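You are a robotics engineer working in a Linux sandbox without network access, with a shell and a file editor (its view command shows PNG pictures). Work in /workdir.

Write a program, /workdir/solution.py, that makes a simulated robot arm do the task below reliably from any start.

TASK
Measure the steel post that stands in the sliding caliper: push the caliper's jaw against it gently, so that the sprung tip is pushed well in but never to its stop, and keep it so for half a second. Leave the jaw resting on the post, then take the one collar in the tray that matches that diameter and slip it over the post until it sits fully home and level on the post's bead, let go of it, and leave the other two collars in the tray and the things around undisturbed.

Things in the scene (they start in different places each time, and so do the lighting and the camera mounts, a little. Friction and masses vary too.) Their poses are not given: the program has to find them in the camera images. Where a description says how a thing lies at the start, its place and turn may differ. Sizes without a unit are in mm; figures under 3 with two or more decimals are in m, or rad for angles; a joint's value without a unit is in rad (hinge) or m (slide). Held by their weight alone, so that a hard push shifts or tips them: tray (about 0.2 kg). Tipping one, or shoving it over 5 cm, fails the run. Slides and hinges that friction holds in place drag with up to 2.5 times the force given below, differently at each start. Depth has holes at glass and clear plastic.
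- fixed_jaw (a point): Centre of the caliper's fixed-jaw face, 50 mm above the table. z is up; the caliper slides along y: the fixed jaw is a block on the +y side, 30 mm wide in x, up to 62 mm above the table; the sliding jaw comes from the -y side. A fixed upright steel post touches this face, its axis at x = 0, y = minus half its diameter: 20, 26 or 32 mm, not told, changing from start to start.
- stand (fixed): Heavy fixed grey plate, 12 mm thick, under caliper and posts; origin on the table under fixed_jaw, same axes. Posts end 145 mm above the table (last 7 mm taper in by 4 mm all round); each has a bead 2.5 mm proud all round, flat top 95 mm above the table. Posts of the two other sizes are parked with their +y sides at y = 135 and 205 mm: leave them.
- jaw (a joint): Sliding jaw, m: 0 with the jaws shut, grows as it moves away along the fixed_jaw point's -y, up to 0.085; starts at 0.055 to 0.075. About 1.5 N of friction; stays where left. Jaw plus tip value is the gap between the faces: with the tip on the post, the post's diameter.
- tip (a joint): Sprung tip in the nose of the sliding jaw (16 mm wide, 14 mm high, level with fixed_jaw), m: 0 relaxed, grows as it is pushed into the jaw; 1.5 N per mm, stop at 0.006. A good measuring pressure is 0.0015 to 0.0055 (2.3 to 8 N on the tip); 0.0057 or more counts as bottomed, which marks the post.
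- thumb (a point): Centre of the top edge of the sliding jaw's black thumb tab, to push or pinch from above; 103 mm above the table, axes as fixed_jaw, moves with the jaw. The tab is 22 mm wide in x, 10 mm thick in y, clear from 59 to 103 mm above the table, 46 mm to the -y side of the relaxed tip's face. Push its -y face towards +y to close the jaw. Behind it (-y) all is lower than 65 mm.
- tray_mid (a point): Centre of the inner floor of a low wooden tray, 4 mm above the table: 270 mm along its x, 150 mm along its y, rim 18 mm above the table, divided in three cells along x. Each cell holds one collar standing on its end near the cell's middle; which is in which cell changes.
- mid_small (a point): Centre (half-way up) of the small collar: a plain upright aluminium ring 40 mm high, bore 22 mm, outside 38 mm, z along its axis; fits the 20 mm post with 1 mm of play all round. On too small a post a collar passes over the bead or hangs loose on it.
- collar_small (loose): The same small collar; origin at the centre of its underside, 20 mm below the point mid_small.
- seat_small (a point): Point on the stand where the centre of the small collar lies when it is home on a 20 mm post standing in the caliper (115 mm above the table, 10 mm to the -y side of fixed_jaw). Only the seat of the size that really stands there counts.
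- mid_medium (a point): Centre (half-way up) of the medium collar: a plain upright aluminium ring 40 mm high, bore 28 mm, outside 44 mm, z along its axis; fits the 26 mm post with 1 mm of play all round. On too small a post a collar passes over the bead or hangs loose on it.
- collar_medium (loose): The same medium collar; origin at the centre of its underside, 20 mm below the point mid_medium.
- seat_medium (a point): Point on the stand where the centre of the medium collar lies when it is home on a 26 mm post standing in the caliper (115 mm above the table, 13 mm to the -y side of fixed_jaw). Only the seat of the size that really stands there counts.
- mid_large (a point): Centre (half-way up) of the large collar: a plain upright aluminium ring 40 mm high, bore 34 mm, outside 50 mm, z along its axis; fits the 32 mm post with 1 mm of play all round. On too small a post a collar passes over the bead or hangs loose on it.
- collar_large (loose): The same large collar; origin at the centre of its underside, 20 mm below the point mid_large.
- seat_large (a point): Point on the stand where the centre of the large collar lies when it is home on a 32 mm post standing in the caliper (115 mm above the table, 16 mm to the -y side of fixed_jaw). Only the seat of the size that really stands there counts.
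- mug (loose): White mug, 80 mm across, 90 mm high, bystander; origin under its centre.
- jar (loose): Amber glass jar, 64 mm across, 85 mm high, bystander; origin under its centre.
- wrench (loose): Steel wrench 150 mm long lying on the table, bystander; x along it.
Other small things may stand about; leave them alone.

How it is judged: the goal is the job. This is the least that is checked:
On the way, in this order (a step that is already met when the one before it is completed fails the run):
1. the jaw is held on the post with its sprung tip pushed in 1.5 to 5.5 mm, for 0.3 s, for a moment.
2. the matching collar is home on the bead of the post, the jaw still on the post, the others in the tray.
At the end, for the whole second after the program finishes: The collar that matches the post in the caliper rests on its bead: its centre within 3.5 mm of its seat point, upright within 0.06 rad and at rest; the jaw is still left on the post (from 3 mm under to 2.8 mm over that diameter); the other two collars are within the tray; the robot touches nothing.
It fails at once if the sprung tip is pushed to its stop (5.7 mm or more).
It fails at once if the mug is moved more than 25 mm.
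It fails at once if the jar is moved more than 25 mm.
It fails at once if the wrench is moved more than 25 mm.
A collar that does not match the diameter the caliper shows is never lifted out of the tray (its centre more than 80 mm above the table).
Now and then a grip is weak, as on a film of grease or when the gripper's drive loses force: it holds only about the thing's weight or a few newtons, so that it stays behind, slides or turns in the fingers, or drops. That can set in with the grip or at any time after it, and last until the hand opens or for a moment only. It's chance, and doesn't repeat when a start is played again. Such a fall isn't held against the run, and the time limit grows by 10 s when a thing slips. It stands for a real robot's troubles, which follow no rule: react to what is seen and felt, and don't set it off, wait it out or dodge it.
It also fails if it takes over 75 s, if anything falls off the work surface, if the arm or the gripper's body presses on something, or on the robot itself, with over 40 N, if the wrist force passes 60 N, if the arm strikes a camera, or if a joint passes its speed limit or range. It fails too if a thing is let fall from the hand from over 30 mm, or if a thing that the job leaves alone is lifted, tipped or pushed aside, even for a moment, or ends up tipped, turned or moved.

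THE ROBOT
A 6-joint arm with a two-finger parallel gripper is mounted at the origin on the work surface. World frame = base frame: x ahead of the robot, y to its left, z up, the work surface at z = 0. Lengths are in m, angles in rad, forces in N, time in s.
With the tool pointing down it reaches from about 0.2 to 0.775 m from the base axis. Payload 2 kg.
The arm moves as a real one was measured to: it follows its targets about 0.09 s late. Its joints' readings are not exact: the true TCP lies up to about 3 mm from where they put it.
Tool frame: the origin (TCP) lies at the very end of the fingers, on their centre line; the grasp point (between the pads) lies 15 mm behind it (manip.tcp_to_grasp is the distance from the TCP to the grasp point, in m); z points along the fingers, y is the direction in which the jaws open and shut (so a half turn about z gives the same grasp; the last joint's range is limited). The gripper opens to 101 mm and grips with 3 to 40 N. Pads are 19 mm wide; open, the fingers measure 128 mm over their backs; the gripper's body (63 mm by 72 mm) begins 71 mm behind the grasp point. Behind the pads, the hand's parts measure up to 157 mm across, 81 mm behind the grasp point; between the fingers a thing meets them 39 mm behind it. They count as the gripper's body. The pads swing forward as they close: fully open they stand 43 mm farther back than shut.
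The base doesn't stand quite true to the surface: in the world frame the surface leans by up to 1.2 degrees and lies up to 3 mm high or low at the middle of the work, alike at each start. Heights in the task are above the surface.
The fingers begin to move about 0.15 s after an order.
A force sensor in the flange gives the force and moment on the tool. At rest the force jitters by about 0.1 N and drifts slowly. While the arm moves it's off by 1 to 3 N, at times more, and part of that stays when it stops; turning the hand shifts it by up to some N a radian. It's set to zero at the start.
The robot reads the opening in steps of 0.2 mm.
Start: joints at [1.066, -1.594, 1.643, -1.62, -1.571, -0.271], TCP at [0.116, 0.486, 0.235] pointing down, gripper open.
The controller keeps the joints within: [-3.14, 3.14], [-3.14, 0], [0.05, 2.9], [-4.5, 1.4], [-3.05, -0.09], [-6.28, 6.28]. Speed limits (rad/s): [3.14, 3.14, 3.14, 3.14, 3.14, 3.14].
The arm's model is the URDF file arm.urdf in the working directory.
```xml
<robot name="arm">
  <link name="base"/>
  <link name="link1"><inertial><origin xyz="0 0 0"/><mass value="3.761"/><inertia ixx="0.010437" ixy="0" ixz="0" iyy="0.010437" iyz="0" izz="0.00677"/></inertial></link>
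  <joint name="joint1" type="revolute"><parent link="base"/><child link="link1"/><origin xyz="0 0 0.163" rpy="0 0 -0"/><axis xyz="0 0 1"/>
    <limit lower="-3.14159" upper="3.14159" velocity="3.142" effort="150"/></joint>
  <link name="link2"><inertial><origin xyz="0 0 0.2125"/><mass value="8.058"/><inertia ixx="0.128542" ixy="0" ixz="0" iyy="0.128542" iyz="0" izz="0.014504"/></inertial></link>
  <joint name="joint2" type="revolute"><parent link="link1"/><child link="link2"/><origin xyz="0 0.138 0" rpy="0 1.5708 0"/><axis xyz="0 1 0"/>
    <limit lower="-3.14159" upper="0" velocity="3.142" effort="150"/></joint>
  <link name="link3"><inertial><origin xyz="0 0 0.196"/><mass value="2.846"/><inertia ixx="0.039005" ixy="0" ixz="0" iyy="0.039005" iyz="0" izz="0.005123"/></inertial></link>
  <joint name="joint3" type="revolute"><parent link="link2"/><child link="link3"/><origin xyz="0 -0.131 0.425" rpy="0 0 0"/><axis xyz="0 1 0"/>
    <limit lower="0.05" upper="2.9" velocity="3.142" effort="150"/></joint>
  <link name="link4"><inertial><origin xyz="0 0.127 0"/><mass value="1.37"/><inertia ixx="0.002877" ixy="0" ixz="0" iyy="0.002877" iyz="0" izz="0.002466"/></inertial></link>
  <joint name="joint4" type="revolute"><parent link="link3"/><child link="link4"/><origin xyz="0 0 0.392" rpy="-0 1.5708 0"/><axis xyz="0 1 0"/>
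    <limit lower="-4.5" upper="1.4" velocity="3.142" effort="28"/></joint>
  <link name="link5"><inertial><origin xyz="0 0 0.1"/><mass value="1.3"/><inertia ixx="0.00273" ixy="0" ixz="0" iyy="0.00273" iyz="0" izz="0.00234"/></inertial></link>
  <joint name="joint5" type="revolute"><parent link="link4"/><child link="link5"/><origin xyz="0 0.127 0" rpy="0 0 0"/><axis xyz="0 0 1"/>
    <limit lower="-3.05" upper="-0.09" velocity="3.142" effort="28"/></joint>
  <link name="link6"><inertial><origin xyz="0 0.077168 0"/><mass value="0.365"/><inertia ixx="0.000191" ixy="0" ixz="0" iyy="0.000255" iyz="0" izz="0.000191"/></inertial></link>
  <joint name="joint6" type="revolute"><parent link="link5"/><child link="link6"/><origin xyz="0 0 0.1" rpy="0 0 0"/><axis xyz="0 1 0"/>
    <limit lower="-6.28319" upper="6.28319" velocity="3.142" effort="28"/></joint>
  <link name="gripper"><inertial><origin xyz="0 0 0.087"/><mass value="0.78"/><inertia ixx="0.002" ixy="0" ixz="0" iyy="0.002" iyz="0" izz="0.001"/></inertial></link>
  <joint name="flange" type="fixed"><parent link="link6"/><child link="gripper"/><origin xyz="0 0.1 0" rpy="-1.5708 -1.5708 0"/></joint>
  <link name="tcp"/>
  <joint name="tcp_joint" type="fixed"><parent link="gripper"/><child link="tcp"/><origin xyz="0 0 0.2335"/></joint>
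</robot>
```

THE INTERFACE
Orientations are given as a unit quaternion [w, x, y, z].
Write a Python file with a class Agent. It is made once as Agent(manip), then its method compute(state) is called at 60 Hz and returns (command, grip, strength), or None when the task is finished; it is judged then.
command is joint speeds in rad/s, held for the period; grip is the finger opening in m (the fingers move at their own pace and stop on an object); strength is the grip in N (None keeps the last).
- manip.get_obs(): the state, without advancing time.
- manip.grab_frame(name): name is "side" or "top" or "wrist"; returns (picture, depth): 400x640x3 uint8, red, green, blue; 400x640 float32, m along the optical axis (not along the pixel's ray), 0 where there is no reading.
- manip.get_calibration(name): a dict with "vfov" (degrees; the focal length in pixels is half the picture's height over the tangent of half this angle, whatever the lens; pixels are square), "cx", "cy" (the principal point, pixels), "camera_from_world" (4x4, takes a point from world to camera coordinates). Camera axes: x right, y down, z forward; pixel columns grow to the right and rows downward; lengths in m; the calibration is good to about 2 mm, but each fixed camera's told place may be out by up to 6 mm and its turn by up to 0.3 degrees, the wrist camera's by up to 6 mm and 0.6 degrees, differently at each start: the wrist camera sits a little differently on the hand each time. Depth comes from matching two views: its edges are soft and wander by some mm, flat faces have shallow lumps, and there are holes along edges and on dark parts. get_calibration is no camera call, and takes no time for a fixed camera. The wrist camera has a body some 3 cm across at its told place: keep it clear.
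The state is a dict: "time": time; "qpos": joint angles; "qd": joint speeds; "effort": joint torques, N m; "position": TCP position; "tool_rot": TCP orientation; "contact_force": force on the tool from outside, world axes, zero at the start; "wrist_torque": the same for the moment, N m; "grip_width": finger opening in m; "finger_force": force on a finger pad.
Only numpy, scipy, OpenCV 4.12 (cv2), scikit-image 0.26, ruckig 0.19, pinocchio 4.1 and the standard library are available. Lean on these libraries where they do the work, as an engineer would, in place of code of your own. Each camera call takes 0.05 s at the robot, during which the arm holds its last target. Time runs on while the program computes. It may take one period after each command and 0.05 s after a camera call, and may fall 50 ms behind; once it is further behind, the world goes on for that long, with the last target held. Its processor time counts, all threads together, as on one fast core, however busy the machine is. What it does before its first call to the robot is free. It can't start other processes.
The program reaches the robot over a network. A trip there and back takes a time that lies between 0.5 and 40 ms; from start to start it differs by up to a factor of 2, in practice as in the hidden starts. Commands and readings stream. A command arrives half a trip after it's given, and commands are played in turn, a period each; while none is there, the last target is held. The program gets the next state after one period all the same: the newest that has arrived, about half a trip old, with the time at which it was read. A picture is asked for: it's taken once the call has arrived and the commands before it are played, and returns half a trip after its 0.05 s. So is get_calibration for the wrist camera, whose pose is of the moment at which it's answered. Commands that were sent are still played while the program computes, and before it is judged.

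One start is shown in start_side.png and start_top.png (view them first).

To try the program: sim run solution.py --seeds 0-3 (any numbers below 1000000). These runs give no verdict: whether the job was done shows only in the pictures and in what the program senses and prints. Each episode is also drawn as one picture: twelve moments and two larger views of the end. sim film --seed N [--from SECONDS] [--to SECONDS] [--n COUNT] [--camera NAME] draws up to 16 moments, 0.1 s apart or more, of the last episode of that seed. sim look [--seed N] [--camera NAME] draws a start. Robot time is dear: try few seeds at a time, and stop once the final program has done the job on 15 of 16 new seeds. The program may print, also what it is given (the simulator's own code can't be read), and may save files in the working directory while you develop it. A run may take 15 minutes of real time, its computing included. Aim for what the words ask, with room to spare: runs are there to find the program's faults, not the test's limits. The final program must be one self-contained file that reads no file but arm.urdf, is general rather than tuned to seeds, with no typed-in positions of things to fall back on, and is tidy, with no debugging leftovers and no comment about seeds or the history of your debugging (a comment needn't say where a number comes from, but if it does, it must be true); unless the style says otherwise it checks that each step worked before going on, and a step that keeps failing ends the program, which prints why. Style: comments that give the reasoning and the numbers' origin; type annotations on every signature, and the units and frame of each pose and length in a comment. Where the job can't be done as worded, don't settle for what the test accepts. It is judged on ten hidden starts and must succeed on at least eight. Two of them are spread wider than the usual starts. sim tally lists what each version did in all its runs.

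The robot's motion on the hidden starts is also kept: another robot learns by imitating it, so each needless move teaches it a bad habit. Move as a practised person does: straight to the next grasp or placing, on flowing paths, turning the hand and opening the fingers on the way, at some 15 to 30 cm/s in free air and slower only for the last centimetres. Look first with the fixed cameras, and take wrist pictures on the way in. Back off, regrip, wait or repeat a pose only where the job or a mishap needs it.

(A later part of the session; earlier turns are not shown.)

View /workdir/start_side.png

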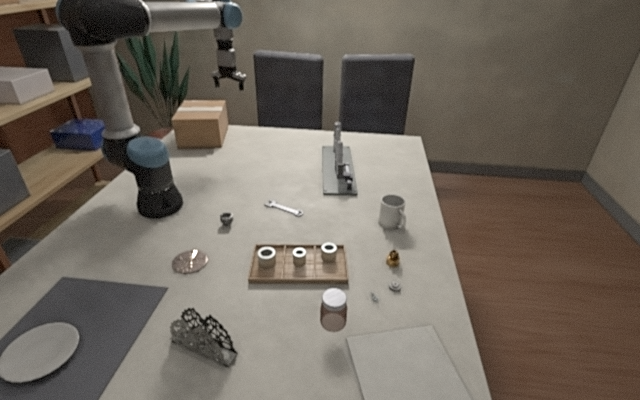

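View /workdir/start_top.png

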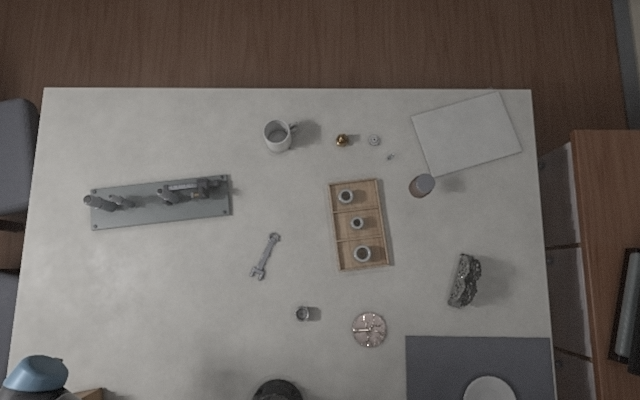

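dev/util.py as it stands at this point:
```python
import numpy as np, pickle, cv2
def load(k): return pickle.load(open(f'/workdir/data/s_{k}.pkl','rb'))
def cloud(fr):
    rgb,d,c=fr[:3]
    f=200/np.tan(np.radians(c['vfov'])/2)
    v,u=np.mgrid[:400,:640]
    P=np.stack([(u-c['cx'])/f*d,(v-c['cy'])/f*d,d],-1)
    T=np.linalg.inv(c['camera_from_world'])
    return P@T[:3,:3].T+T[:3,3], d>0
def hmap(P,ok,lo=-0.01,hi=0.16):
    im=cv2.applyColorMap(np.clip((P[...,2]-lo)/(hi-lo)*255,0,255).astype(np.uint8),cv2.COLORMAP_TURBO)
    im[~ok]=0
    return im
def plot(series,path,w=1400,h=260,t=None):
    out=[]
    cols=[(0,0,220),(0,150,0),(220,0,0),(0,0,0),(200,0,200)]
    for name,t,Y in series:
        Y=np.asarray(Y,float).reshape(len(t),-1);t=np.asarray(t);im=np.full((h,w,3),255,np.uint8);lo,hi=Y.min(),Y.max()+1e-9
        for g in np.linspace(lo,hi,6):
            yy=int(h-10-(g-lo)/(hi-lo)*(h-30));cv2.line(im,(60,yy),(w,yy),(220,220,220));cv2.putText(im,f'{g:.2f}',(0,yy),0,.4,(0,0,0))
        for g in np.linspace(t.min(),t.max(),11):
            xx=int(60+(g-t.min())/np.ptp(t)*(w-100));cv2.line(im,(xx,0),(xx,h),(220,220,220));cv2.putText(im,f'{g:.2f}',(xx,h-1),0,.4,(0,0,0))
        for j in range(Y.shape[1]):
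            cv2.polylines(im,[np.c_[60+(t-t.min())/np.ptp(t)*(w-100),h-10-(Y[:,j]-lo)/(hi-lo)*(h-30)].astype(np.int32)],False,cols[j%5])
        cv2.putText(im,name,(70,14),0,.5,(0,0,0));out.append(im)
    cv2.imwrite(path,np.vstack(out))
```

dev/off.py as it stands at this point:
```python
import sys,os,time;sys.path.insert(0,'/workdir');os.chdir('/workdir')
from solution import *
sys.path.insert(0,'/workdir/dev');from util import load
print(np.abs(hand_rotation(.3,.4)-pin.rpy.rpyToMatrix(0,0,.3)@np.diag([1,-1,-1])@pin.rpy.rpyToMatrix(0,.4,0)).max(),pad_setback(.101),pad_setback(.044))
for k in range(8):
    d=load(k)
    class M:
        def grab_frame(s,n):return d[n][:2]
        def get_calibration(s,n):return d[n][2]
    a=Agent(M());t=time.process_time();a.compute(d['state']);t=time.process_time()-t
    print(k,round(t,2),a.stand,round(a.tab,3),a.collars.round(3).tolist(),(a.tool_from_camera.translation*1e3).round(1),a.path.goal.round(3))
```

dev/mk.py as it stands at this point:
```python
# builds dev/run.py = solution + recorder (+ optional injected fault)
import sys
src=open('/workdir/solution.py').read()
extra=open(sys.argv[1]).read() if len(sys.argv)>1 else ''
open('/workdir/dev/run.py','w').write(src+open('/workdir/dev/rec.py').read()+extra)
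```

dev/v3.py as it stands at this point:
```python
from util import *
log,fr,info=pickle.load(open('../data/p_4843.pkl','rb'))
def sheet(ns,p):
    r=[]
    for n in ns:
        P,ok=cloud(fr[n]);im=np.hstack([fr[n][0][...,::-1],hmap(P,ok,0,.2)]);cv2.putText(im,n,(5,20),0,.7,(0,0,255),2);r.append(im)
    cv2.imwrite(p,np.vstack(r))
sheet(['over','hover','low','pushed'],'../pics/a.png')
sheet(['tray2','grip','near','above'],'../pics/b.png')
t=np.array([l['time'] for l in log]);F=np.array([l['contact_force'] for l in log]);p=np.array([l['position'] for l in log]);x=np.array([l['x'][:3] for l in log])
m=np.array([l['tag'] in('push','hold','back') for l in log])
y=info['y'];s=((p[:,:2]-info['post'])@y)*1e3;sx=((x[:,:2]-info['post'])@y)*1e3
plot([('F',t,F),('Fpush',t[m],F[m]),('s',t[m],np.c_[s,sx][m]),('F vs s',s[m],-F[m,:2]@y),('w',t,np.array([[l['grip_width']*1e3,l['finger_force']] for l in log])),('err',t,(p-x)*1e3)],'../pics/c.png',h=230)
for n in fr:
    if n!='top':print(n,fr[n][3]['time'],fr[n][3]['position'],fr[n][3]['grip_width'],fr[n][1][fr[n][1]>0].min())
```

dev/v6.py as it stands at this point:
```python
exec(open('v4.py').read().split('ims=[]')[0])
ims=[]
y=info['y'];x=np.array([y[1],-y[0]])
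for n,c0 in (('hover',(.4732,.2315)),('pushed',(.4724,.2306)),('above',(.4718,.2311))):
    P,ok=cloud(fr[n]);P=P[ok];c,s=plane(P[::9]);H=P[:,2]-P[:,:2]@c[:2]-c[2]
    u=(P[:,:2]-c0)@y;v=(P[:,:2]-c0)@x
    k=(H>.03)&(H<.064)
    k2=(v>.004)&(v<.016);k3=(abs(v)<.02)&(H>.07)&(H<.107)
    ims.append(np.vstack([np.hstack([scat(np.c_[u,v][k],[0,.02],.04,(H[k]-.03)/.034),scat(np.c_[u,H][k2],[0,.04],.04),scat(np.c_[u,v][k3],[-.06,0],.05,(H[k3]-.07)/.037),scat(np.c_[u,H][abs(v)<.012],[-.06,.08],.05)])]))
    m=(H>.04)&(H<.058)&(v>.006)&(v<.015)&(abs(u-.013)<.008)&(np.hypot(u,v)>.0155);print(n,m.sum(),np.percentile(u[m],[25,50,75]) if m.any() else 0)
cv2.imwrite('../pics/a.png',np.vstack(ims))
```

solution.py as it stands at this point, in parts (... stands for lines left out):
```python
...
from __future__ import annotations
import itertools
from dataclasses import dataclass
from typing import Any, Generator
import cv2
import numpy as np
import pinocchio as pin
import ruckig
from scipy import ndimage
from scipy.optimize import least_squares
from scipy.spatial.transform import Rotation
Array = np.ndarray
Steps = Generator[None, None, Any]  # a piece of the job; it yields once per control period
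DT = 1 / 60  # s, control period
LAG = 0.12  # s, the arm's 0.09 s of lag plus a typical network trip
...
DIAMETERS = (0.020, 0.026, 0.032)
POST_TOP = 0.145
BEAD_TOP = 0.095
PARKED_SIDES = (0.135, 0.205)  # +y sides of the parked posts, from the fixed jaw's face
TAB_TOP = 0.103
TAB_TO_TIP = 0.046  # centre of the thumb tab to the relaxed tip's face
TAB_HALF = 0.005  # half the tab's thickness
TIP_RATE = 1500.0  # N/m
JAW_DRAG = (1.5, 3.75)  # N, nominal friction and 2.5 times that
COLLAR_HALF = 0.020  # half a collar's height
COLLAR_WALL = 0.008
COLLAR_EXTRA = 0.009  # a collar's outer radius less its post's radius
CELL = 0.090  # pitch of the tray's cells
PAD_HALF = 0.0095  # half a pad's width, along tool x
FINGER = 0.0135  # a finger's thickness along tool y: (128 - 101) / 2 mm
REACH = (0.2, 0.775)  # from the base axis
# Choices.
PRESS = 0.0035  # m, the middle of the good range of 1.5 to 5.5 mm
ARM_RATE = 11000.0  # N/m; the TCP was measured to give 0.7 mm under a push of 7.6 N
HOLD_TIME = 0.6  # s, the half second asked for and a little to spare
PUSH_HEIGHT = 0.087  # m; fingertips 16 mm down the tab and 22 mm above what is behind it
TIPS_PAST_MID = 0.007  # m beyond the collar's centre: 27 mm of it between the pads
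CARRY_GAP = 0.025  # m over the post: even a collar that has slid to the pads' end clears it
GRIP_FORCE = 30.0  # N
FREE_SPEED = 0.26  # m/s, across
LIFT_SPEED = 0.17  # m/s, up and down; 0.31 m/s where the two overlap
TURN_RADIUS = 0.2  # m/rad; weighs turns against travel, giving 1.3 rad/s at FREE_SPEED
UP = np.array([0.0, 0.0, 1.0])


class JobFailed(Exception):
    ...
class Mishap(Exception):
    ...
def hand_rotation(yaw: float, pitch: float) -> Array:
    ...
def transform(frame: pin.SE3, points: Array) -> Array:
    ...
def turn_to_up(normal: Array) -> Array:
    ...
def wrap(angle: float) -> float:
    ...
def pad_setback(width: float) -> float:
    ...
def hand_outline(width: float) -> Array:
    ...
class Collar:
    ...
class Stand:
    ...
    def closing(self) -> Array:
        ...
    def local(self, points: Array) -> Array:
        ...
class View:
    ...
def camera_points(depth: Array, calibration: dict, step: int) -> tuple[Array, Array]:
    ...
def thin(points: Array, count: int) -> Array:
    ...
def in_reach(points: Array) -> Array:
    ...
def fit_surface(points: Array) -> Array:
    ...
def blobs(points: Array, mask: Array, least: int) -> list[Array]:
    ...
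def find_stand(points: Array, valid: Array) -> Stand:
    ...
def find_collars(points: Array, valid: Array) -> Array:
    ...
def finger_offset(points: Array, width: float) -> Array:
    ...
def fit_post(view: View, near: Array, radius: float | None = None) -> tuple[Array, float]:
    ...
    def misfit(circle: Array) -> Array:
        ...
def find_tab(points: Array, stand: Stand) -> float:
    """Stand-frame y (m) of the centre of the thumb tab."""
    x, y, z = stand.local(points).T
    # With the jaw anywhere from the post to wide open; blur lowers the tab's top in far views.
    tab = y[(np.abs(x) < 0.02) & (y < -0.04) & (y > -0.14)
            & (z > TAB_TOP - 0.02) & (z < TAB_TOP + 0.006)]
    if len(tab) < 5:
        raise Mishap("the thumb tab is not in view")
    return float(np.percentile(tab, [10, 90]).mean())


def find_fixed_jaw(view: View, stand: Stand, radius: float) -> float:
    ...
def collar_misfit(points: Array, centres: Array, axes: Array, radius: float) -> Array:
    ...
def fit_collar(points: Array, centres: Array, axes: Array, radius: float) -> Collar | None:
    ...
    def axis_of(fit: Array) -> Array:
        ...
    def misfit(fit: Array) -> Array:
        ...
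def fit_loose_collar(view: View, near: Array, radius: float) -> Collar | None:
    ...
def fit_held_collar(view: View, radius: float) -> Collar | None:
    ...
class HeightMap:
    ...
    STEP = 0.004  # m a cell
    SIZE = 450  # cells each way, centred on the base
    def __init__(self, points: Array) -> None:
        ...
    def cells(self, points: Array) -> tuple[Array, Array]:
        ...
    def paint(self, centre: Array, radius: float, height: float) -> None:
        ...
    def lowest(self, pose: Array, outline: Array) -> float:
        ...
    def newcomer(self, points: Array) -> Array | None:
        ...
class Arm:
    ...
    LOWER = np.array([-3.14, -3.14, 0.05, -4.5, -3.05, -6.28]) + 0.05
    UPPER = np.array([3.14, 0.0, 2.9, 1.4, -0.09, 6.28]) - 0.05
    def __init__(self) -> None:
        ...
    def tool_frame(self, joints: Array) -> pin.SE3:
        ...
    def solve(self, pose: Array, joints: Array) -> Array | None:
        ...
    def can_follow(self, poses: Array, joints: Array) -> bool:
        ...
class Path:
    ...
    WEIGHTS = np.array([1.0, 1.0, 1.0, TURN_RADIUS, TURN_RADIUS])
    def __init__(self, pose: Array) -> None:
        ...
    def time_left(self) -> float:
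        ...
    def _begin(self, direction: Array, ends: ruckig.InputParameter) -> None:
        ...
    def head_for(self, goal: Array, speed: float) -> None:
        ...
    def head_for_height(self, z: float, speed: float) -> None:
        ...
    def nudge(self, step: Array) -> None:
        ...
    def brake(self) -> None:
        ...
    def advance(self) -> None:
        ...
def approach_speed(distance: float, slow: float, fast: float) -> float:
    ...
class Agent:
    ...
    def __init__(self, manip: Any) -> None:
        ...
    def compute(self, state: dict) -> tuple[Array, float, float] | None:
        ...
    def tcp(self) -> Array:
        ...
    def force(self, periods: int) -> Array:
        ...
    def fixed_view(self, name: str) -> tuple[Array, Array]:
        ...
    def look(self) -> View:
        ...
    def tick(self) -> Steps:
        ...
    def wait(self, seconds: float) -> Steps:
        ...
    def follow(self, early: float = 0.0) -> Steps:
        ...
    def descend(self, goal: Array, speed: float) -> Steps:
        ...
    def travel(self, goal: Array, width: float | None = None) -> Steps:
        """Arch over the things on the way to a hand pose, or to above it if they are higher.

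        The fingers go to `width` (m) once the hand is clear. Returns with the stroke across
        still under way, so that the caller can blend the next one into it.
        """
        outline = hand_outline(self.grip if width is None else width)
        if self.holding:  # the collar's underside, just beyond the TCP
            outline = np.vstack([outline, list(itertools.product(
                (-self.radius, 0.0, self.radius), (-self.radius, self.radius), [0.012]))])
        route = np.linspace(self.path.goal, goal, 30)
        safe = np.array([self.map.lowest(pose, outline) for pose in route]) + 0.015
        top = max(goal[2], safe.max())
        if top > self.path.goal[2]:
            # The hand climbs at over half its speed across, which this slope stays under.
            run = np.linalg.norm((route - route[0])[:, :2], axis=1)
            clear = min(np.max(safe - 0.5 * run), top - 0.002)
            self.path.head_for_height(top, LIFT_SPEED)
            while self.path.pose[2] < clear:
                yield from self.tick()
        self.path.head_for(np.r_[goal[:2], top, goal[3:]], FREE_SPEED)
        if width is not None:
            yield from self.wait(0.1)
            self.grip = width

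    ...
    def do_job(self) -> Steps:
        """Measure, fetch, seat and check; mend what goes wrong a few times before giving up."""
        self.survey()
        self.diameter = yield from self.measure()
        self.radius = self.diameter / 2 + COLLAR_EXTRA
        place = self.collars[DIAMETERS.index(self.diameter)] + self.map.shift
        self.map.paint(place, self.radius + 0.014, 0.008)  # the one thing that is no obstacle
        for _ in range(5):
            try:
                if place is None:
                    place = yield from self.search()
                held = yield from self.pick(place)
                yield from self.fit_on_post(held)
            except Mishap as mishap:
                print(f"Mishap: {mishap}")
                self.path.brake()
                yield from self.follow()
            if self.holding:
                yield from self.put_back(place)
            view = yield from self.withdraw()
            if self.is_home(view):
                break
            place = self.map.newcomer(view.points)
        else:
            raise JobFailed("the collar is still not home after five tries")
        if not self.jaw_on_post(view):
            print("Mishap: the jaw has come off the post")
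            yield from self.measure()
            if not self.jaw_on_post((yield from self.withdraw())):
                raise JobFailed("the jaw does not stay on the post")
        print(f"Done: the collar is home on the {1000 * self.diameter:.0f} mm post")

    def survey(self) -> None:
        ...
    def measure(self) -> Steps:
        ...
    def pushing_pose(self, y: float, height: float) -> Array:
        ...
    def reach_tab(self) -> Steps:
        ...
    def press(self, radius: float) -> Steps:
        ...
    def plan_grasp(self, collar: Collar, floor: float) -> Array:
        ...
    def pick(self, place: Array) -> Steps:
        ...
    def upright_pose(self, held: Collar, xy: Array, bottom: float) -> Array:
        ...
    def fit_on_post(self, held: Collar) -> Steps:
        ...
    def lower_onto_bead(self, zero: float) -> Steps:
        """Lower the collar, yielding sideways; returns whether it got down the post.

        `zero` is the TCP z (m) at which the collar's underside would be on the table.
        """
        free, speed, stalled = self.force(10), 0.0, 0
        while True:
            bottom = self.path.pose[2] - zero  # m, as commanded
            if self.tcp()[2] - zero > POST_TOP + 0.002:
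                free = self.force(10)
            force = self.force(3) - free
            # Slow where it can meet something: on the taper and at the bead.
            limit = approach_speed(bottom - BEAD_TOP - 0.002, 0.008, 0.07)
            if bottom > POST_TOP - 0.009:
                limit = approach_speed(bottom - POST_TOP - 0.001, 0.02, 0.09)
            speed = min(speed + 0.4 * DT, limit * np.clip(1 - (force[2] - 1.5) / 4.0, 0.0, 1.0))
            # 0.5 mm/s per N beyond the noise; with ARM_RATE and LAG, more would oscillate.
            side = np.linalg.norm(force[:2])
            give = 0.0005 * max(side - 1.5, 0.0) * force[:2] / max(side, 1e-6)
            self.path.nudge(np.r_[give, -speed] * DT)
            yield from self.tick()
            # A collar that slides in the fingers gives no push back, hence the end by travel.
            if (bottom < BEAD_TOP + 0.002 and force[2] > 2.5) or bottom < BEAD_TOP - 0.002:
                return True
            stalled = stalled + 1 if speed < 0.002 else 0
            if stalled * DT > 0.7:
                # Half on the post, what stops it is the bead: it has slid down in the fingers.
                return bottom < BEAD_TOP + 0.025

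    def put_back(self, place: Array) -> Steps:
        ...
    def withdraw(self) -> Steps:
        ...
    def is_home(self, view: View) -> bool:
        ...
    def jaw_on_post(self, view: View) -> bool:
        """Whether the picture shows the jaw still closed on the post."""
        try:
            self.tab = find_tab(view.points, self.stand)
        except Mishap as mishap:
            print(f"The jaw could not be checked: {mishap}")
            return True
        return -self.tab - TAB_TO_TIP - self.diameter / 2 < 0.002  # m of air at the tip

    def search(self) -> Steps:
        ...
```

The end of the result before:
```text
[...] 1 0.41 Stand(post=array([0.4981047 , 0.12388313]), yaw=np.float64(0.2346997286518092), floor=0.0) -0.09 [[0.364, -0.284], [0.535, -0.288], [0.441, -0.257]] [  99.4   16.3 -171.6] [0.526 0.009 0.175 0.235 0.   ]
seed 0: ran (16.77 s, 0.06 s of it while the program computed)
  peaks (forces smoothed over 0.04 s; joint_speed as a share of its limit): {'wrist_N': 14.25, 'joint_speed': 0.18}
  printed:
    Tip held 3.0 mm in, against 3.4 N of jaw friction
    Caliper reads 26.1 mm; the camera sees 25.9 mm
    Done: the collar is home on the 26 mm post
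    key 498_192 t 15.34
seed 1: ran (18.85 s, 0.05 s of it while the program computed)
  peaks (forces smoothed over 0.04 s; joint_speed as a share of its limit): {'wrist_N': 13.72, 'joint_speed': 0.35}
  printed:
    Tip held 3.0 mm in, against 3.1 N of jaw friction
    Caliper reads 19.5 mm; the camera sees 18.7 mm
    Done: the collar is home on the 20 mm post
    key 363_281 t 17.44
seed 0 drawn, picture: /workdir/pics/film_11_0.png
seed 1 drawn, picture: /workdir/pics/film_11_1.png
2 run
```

```bash
cd /workdir/dev; cat > tr.py <<'E'
from util import *
import sys
d=pickle.load(open(f'../data/r_{sys.argv[1]}.pkl','rb'));log=d['log']
t0,t1=(float(a) for a in sys.argv[2:4]) if len(sys.argv)>2 else (0,99)
log=[l for l in log if t0<=l['time']<=t1]
g=lambda k:np.array([l[k] for l in log]);t=g('time');p=g('tcp')
last=None
for l in log:
    ph=l['ph'].replace('/tick','')
    if ph!=last:print(round(l['time'],2),ph,end=' | ');last=ph
print('\ncpu',[(round(l['time'],1),round(l['cpu'],3)) for l in log if l['cpu']>.017])
v=np.diff(p,axis=0)/np.maximum(np.diff(t),1e-3)[:,None];v=np.vstack([v,v[-1]])
plot([('tcp',t,p),('speed xy,z,all',t,np.c_[np.hypot(v[:,0],v[:,1]),v[:,2],np.linalg.norm(v,axis=1)]),('F',t,g('contact_force')),('w,ff',t,np.c_[g('grip_width')*1e3,g('finger_force')]),('yaw,pitch',t,g('pose')[:,3:])],'../pics/c.png',h=220)
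f=[x['rgb'][...,::-1].copy() for x in d['fr'] if x['name']=='wrist']
for im,x in zip(f,[x for x in d['fr'] if x['name']=='wrist']):cv2.putText(im,'%.1f'%x['before']['time'],(5,20),0,.7,(0,0,255),2)
f=f[1:];f+=[f[0]*0]*(-len(f)%3)
cv2.imwrite('../pics/b.png',np.vstack([np.hstack(f[i:i+3]) for i in range(0,len(f),3)]))
E
python3 tr.py 363_281
```

View /workdir/pics/c.png

View /workdir/pics/b.png

View /workdir/pics/film_11_1.png

```text
0.0 measure/reach_tab/travel/wait | 0.29 measure/reach_tab/follow | 2.91 measure/reach_tab/wait | 3.21 measure/reach_tab/descend | 4.11 measure/press | 5.69 measure/press/follow | 5.89 measure/press/wait | 6.67 measure/follow | 7.09 pick/travel | 7.42 pick/travel/wait | 7.53 pick/follow | 9.09 pick/wait | 9.39 pick/follow | 9.9 pick/descend | 11.05 pick | 11.43 fit_on_post/travel | 11.82 fit_on_post/follow | 14.08 fit_on_post/lower_onto_bead | 16.39 withdraw | 16.61 withdraw/follow | 17.32 withdraw/wait | 
cpu [(0.0, 0.192), (3.2, 0.045), (6.3, 0.028), (9.4, 0.042), (14.1, 0.032)]
```

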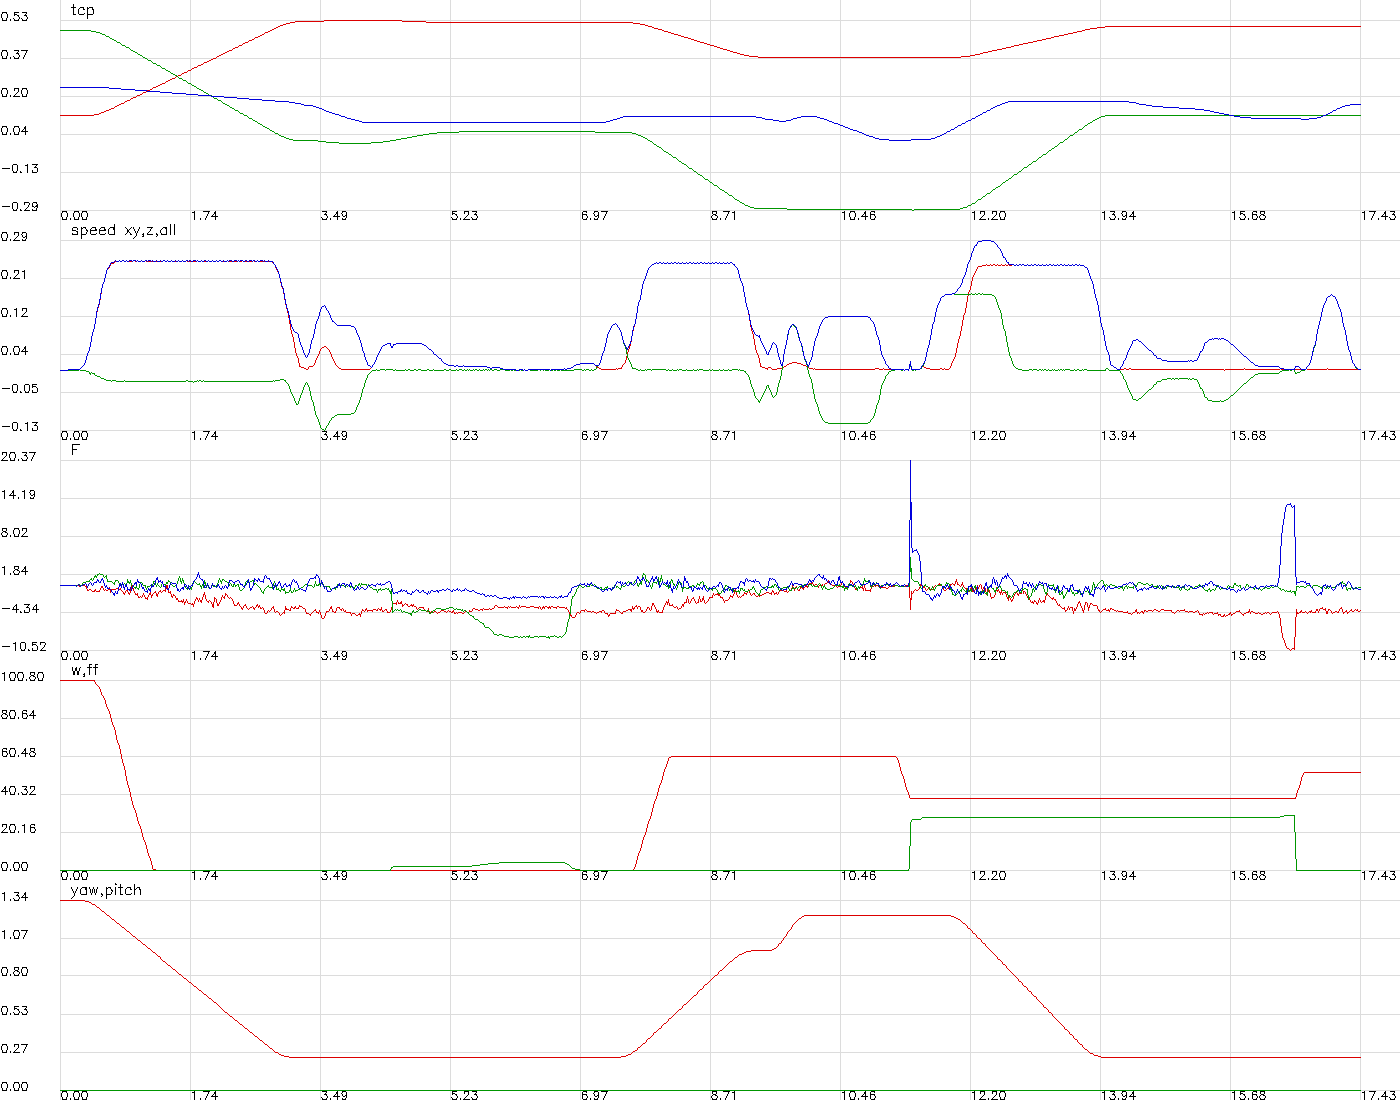

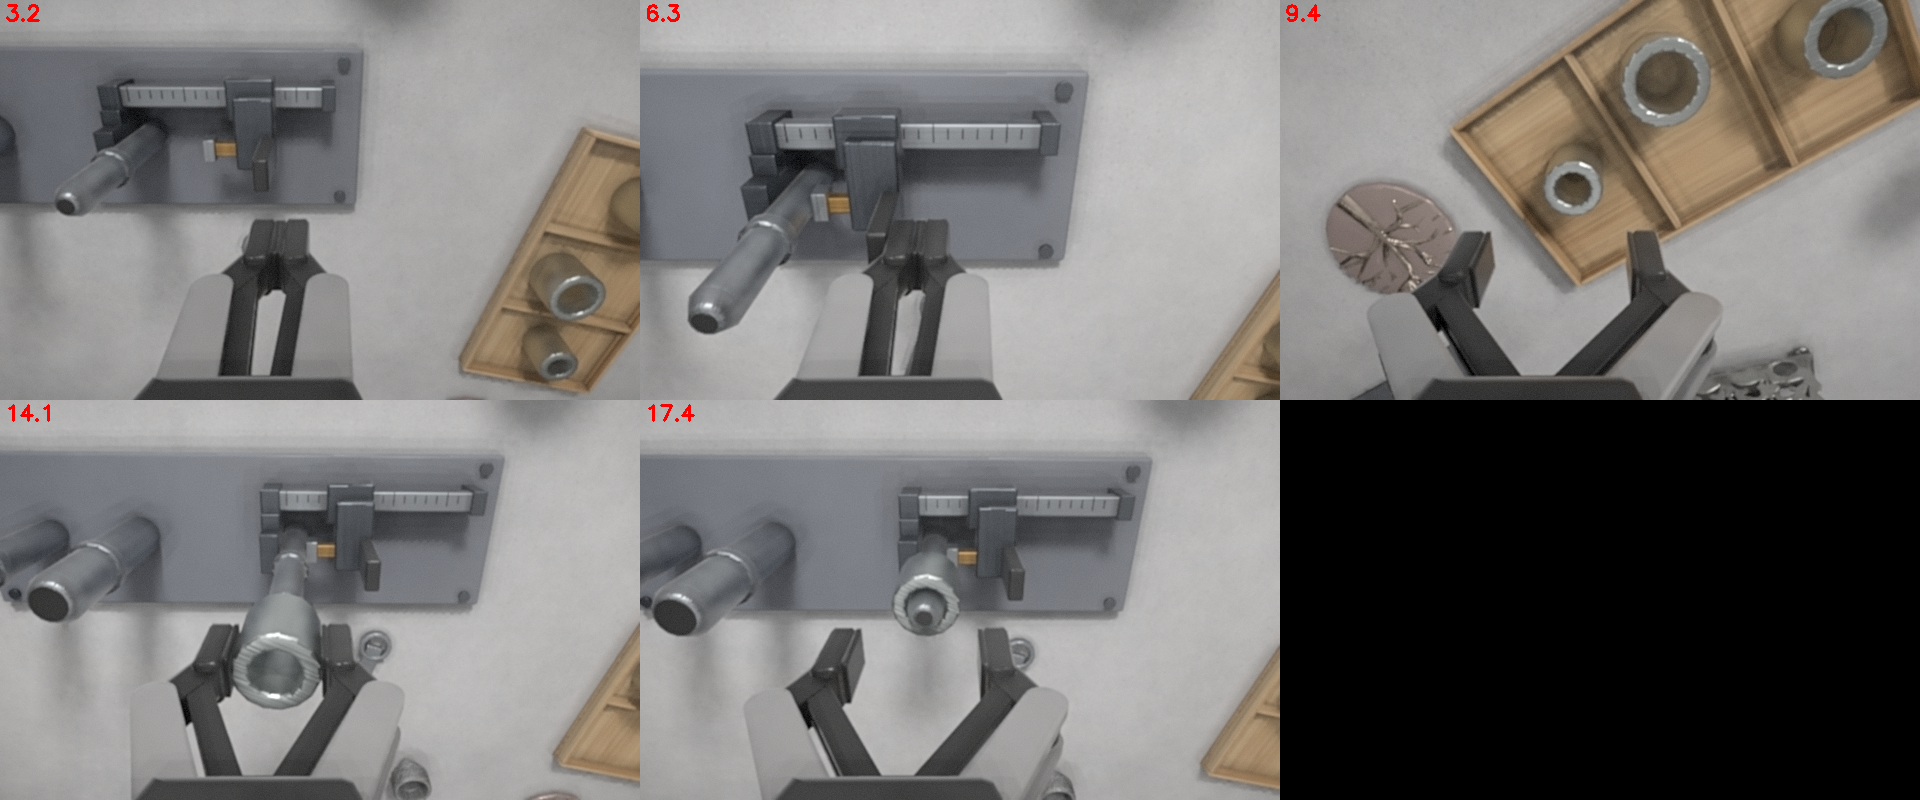

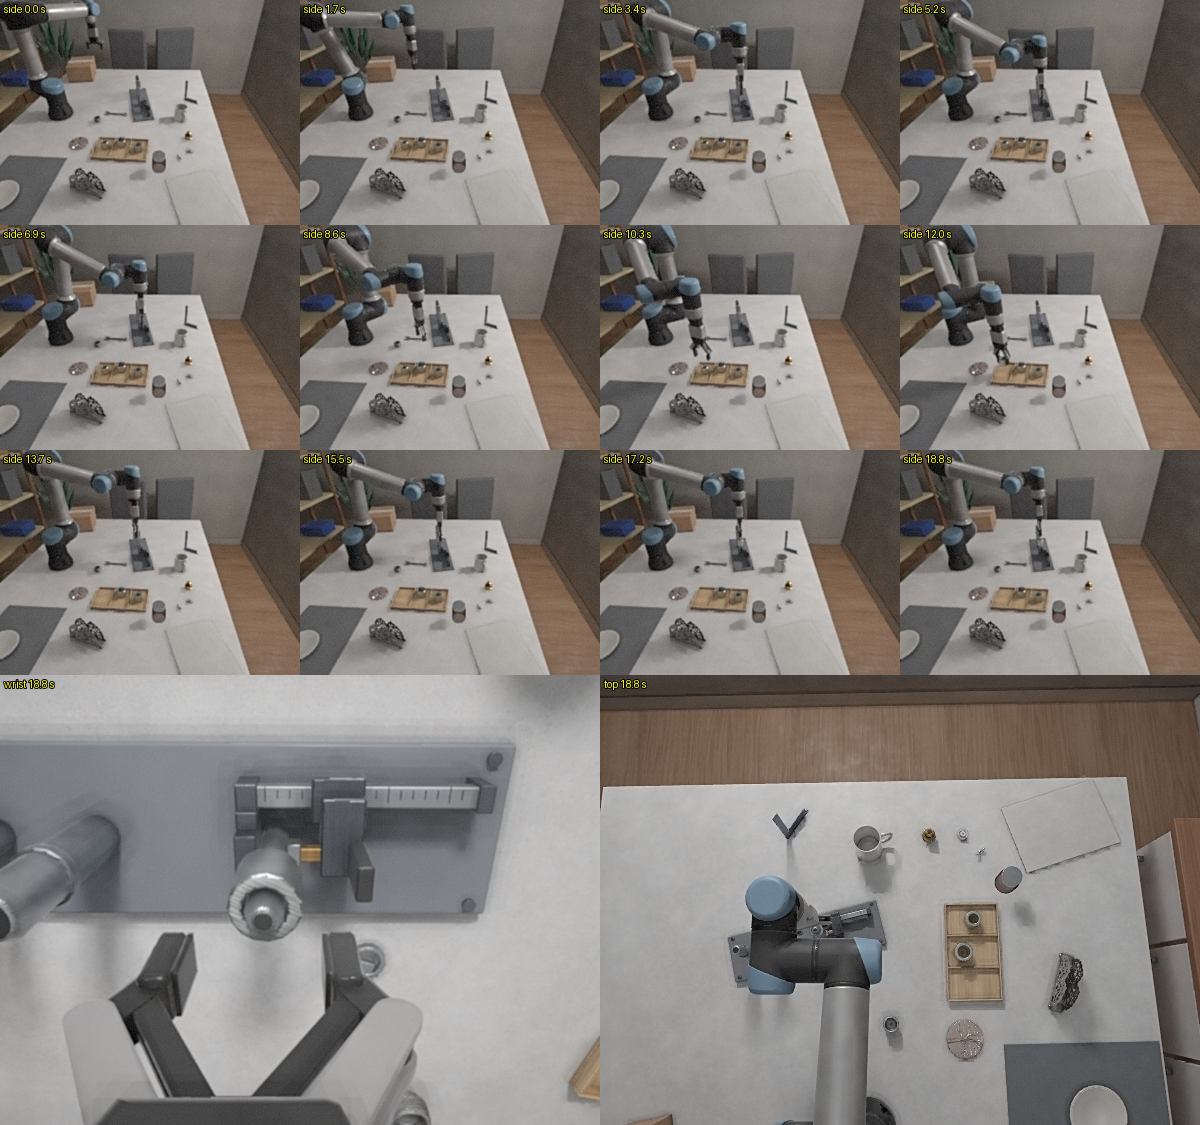

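```bash
cd /workdir/dev; cat > ev.py <<'E'
import sys,os,glob;sys.path.insert(0,'/workdir')
from util import *
from solution import *
fs=[f'../data/r_{k}.pkl' for k in sys.argv[1:]] or sorted(glob.glob('../data/r_*'),key=os.path.getmtime)
for f in fs:
    d=pickle.load(open(f,'rb'));o=f[10:17]+' D%d'%(d['diameter']*1e3)
    st=Stand(d['post'],d['yaw'])
    for t,it,p,fl,ph in d['views']:
        v=View(it.astype(float),p.astype(float),fl)
        try:
            if ph in('reach_tab','press','fit_on_post'):
                c,r=fit_post(v,d['post']);c2,_=fit_post(v,d['post'],d['diameter']/2)
                o+=f" | {ph[:5]} {(st.local(np.r_[c,0])[:2]*1e3).round(1)} {(st.local(np.r_[c2,0])[:2]*1e3).round(1)} d{2e3*r:.1f} fl{(fl-d['floor'])*1e3:.1f}"
        except Mishap as e:o+=' | '+str(e)[:10]
        if ph=='fit_on_post':
            h=fit_held_collar(v,d['radius']);o+=f" held {(h.centre*1e3).round(1)} {(h.axis*np.sign(h.axis[2]))[:2].round(3)}" if h else ' held None'
        if ph=='withdraw':
            x,y,z=st.local(v.points).T;ring=(np.hypot(x,y)>d['diameter']/2+.002)&(np.hypot(x,y)<d['radius']+.005)
            c=fit_collar(v.points[ring&(z>.097)&(z<.145)],np.r_[d['post'],.115][None],UP[None],d['radius'])
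            o+=f" | end {(st.local(c.centre)*1e3).round(1)} {c.axis[:2].round(3)}" if c else ' | end None'
            try:o+=f" air {(-find_tab(v.points,st)-.046-d['diameter']/2)*1e3:.1f}"
            except Mishap:pass
    L=[l for l in d['log'] if 'lower_onto' in l['ph']]
    if L:
        F=np.array([l['contact_force'] for l in L]);F-=np.median(F[:20],0);o+=f" side {np.hypot(*F[:-20,:2].T).max():.1f} z {F[:,2].max():.1f}"
    print(o)
E
python3 ev.py; python3 -c "
from util import *
d=pickle.load(open('../data/r_363_281.pkl','rb'));g=d['grid'][270:440,110:330][::-1,::-1]
cv2.imwrite('../pics/a.png',cv2.resize(hmap(g[...,None].repeat(3,2),g>-1,0,.06),None,fx=5,fy=5,interpolation=0))"
```

View /workdir/pics/a.png

```text
498_192 D26 | reach [-0.1  0.6] [-0.1  0.7] d25.9 fl0.1 | press [ 0. -0.] [-0.2  0.1] d25.6 fl0.0 | fit_o [-0.9 -0.3] [-1.1 -0.4] d25.7 fl-0.2 held [ -0.   -0.1 -13.2] [0.008 0.   ] | end [  0.4   0.2 115.2] [-0.005 -0.009] air -3.3 side 1.5 z 6.4
363_281 D20 | reach [ 0.3 -0.3] [-0.2  0.3] d18.7 fl-0.5 | press [-0.  0.] [-0.4  0.3] d19.1 fl0.0 | fit_o [-0.8  0.3] [-1.3  0.4] d19.0 fl-0.0 held [ -0.1  -0.1 -11.3] [0.002 0.006] | end [  0.3   0.3 114.6] [0.003 0.   ] air -3.7 side 0.8 z 7.7
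```

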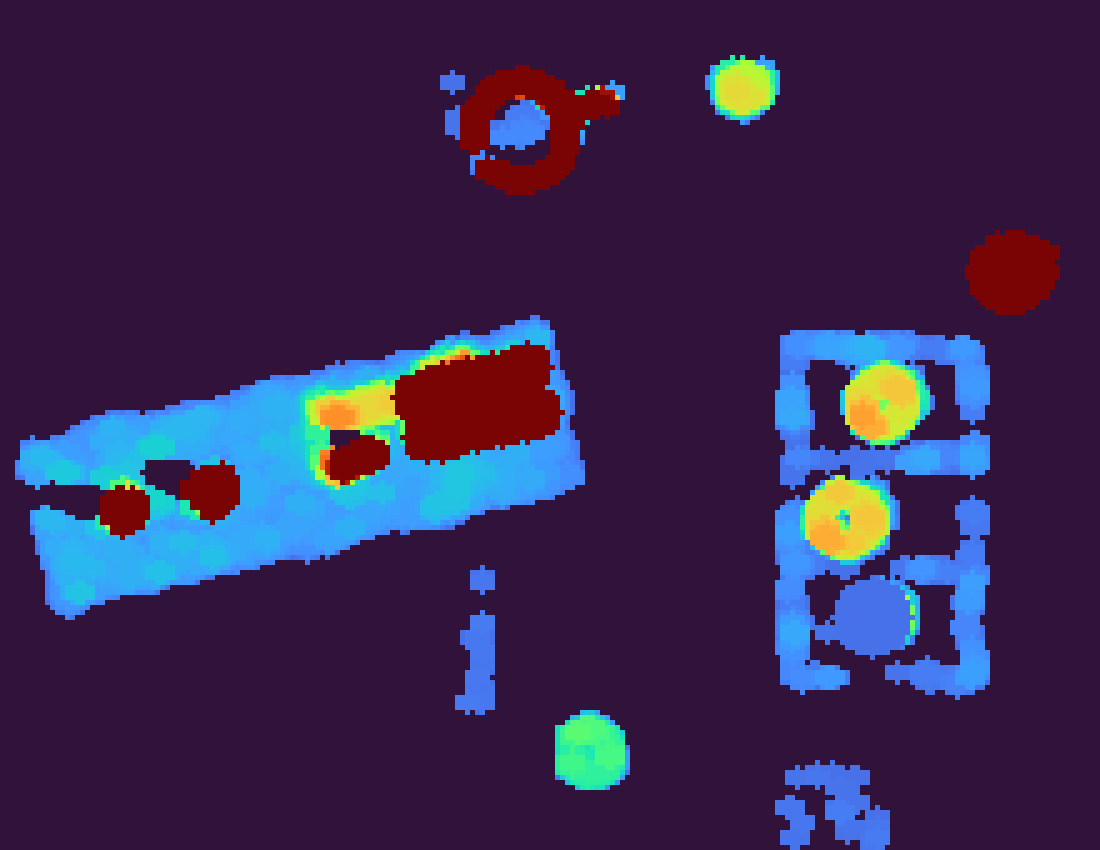

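```bash
cd /workdir; python3 - <<'E'
s=open('solution.py').read()
def rep(a,b):
    global s
    assert s.count(a)==1,a
    s=s.replace(a,b)
rep("self.radius + 0.014, 0.008)","self.radius + 0.022, 0.008)")
rep("GRIP_FORCE = 30.0  # N","GRIP_FORCE = 20.0  # N, for collars that weigh about 1 N")
rep("""    tab = y[(np.abs(x) < 0.02) & (y < -0.04) & (y > -0.14)
            & (z > TAB_TOP - 0.02) & (z < TAB_TOP + 0.006)]
    if len(tab) < 5:
        raise Mishap("the thumb tab is not in view")
    return float(np.percentile(tab, [10, 90]).mean())
""","""    tab = (np.abs(x) < 0.02) & (y < -0.04) & (y > -0.14) & (z > TAB_TOP - 0.02) & (z < TAB_TOP + 0.006)
    if tab.sum() < 5:
        raise Mishap("the thumb tab is not in view")
    top = tab & (z > np.percentile(z[tab], 90) - 0.003)  # the side in view would pull it over
    return float(np.median(y[top]))
""")
rep("""            while self.path.pose[2] < clear:
""","""            # The stroke across covers only 8 mm in its first 0.2 s, so it can start that early.
            while self.path.pose[2] + 0.2 * self.path.velocity[2] < clear:
""")
rep("""            yield from self.wait(0.1)
            self.grip = width""","""            yield from self.wait(0.25)
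            self.grip = width""")
rep("approach_speed(bottom - BEAD_TOP - 0.002, 0.008, 0.07)","approach_speed(bottom - BEAD_TOP - 0.0015, 0.006, 0.07)")
rep("""            if (bottom < BEAD_TOP + 0.002 and force[2] > 2.5) or bottom < BEAD_TOP - 0.002:
                return True
""","""            if (bottom < BEAD_TOP + 0.002 and force[2] > 2.0) or bottom < BEAD_TOP - 0.002:
                return True
""")
rep("self.diameter / 2 < 0.002  # m of air","self.diameter / 2 < 0.0015  # m of air")
open('solution.py','w').write(s)
E
python3 dev/off.py | cut -c1-120; python3 dev/mk.py; sim run dev/run.py --seeds 2-9; cd dev; python3 ev.py
```

```text
2.220446049250313e-16 0.043019441901243176 0.006019613033082939
0 0.18 Stand(post=array([0.48363545, 0.22919453]), yaw=np.float64(0.008832665130488823), floor=0.0) -0.09 [[0.499, -0.19
1 0.34 Stand(post=array([0.4981047 , 0.12388313]), yaw=np.float64(0.2346997286518092), floor=0.0) -0.091 [[0.364, -0.284
2 0.42 Stand(post=array([0.48930611, 0.21483695]), yaw=np.float64(0.10741919675696569), floor=0.0) -0.093 [[0.48, -0.158
3 0.42 Stand(post=array([0.51295297, 0.17852859]), yaw=np.float64(0.5248020470727689), floor=0.0) -0.093 [[0.461, -0.248
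4 0.38 Stand(post=array([0.58646751, 0.1908608 ]), yaw=np.float64(0.11557740831718732), floor=0.0) -0.108 [[0.521, -0.11
5 0.38 Stand(post=array([0.64529681, 0.21258111]), yaw=np.float64(0.03738996299681972), floor=0.0) -0.086 [[0.548, -0.25
6 0.37 Stand(post=array([0.5015555 , 0.25244509]), yaw=np.float64(-0.34896302873867996), floor=0.0) -0.095 [[0.679, -0.1
7 0.32 Stand(post=array([0.5772386 , 0.27095627]), yaw=np.float64(-0.4139553099934987), floor=0.0) -0.097 [[0.478, -0.15
seed 2: ran (16.81 s, 0.07 s of it while the program computed)
  peaks (forces smoothed over 0.04 s; joint_speed as a share of its limit): {'wrist_N': 10.77, 'joint_speed': 0.18}
  printed:
    Tip held 3.1 mm in, against 3.1 N of jaw friction
    Caliper reads 30.8 mm; the camera sees 32.1 mm
    Done: the collar is home on the 32 mm post
    key 479_157 t 15.37
seed 3: ran (17.37 s, 0.06 s of it while the program computed)
  peaks (forces smoothed over 0.04 s; joint_speed as a share of its limit): {'wrist_N': 10.75, 'joint_speed': 0.18}
  printed:
    Tip held 3.0 mm in, against 1.4 N of jaw friction
    Caliper reads 32.2 mm; the camera sees 31.1 mm
    Done: the collar is home on the 32 mm post
    key 460_247 t 15.93
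seed 4: ran (17.06 s, 0.08 s of it while the program computed)
  peaks (forces smoothed over 0.04 s; joint_speed as a share of its limit): {'wrist_N': 6.71, 'joint_speed': 0.18}
  printed:
    Tip held 3.0 mm in, against 1.5 N of jaw friction
    Caliper reads 20.0 mm; the camera sees 19.4 mm
    Done: the collar is home on the 20 mm post
    key 520_119 t 15.6
seed 5: ran (17.63 s, 0.05 s of it while the program computed)
  peaks (forces smoothed over 0.04 s; joint_speed as a share of its limit): {'wrist_N': 10.35, 'joint_speed': 0.16}
  printed:
    Tip held 3.5 mm in, against 3.1 N of jaw friction
    Caliper reads 25.8 mm; the camera sees 25.5 mm
    Done: the collar is home on the 26 mm post
    key 679_187 t 16.22
seed 6: ran (17.55 s, 0.08 s of it while the program computed)
  peaks (forces smoothed over 0.04 s; joint_speed as a share of its limit): {'wrist_N': 9.97, 'joint_speed': 0.17}
  printed:
    Tip held 2.8 mm in, against 3.2 N of jaw friction
    Caliper reads 31.4 mm; the camera sees 31.8 mm
    Done: the collar is home on the 32 mm post
    key 548_250 t 16.11
seed 7: ran (16.94 s, 0.09 s of it while the program computed)
  peaks (forces smoothed over 0.04 s; joint_speed as a share of its limit): {'wrist_N': 10.05, 'joint_speed': 0.15}
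  printed:
    Tip held 3.2 mm in, against 2.5 N of jaw friction
    Caliper reads 31.2 mm; the camera sees 31.4 mm
    Done: the collar is home on the 32 mm post
    key 478_153 t 15.49
seed 8: ran (16.72 s, 0.1 s of it while the program computed)
  peaks (forces smoothed over 0.04 s; joint_speed as a share of its limit): {'wrist_N': 8.89, 'joint_speed': 0.17}
  printed:
    Tip held 2.9 mm in, against 2.5 N of jaw friction
    Caliper reads 32.3 mm; the camera sees 30.9 mm
    Done: the collar is home on the 32 mm post
    key 482_180 t 15.27
seed 9: ran (16.91 s, 0.12 s of it while the program computed)
  peaks (forces smoothed over 0.04 s; joint_speed as a share of its limit): {'wrist_N': 9.96, 'joint_speed': 0.18}
  printed:
    Tip held 2.9 mm in, against 2.7 N of jaw friction
    Caliper reads 20.3 mm; the camera sees 19.2 mm
    Done: the collar is home on the 20 mm post
    key 655_080 t 15.48
seed 2 drawn, picture: /workdir/pics/film_19_2.png
seed 3 drawn, picture: /workdir/pics/film_19_3.png
seed 4 drawn, picture: /workdir/pics/film_19_4.png
seed 5 drawn, picture: /workdir/pics/film_19_5.png
seed 6 drawn, picture: /workdir/pics/film_19_6.png
seed 7 drawn, picture: /workdir/pics/film_19_7.png
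seed 8 drawn, picture: /workdir/pics/film_19_8.png
seed 9 drawn, picture: /workdir/pics/film_19_9.png
8 run
498_192 D26 | reach [-0.1  0.6] [-0.1  0.7] d25.9 fl0.1 | press [ 0. -0.] [-0.2  0.1] d25.6 fl0.0 | fit_o [-0.9 -0.3] [-1.1 -0.4] d25.7 fl-0.2 held [ -0.   -0.1 -13.2] [0.008 0.   ] | end [  0.4   0.2 115.2] [-0.005 -0.009] air -3.1 side 1.5 z 6.4
363_281 D20 | reach [ 0.3 -0.3] [-0.2  0.3] d18.7 fl-0.5 | press [-0.  0.] [-0.4  0.3] d19.1 fl0.0 | fit_o [-0.8  0.3] [-1.3  0.4] d19.0 fl-0.0 held [ -0.1  -0.1 -11.3] [0.002 0.006] | end [  0.3   0.3 114.6] [0.003 0.   ] air -3.3 side 0.8 z 7.7
520_119 D20 | reach [0.1 0.2] [-0.1  0.5] d19.4 fl0.1 | press [ 0. -0.] [-0.2  0.2] d19.5 fl0.0 | fit_o [-0.7 -0.1] [-1.1  0. ] d19.3 fl0.0 held [  0.3  -0.1 -11.6] [ 0.006 -0.004] | end [4.000e-01 1.000e-01 1.146e+02] [-0.008 -0.002] air -2.0 side 1.1 z 4.4
679_187 D26 | reach [ 0.7 -0.2] [0.5 0. ] d25.5 fl-0.8 | press [ 0. -0.] [-0.2  0.2] d25.6 fl0.0 | fit_o [-1.  -0.2] [-1.8 -0.2] d24.5 fl0.4 held [  0.5  -0.1 -13.4] [ 0.002 -0.   ] | end [  0.2   0.  114.5] [ 0.003 -0.007] air -3.1 side 2.1 z 5.6
460_247 D32 | reach [ 0.  -0.1] [-0.3  0.3] d31.1 fl-0.4 | press [-0. -0.] [-0.4  0.4] d31.0 fl0.0 | fit_o [-3.  -0.3] [-2.3 -0.4] d33.4 fl0.2 held [  0.6  -0.1 -14.7] [0.001 0.001] | end [ -0.6  -0.3 115. ] [ 0.003 -0.003] air -1.9 side 3.8 z 4.8
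479_157 D32 | reach [ 0.3 -0. ] [ 0.3 -0.1] d32.1 fl-0.2 | press [-0.  0.] [-0.3  0.3] d31.3 fl0.0 | fit_o [-1.  -0.2] [-1.6 -0.1] d31.0 fl0.2 held [  0.   -0.  -15.2] [0.    0.002] | end [ -0.4  -0.  114.7] [0.006 0.001] air -3.1 side 1.8 z 4.7
478_153 D32 | reach [-0.1 -0.3] [-0.3  0. ] d31.4 fl-0.9 | press [-0.  0.] [-0.3  0.3] d31.3 fl0.0 | fit_o [-0.2 -0.8] [-1.2 -0.6] d30.3 fl0.4 held [  0.6   0.1 -15. ] [-0.005  0.002] | end [ 1.000e-01 -2.000e-01  1.148e+02] [ 0.004 -0.004] air -2.3 side 1.2 z 3.3
482_180 D32 | reach [ 0.4 -0.3] [-0.   0.2] d30.9 fl-0.0 | press [-0.  0.] [-0.2  0.2] d31.4 fl0.0 | fit_o [-1.2 -0.5] [-1.9 -0.4] d30.6 fl0.3 held [  0.6  -0.2 -14.6] [ 0.001 -0.003] | end [ -0.5   0.  115. ] [ 0.003 -0.005] air -2.5 side 3.1 z 4.5
655_080 D20 | reach [0.5 0. ] [0.3 0.4] d19.2 fl0.0 | press [ 0. -0.] [-0.4  0.3] d19.1 fl0.0 | fit_o [-1.1 -0.2] [-1.6 -0.2] d19.2 fl0.1 held [  0.2  -0.  -11.4] [0.001 0.003] | end [  0.3   0.4 114.6] [ 0.    -0.004] air -3.1 side 3.0 z 5.2
548_250 D32 | reach [-0.2 -0.2] [-0.3 -0.1] d31.8 fl-0.9 | press [-0.  0.] [-0.3  0.3] d31.3 fl0.0 | fit_o [-1.4 -0.7] [-1.7 -0.6] d31.4 fl0.4 held [  0.3   0.3 -14.6] [-0.004 -0.001] | end [ 1.00e-01 -2.00e-01  1.15e+02] [ 0.009 -0.   ] air -2.7 side 1.7 z 3.4
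```

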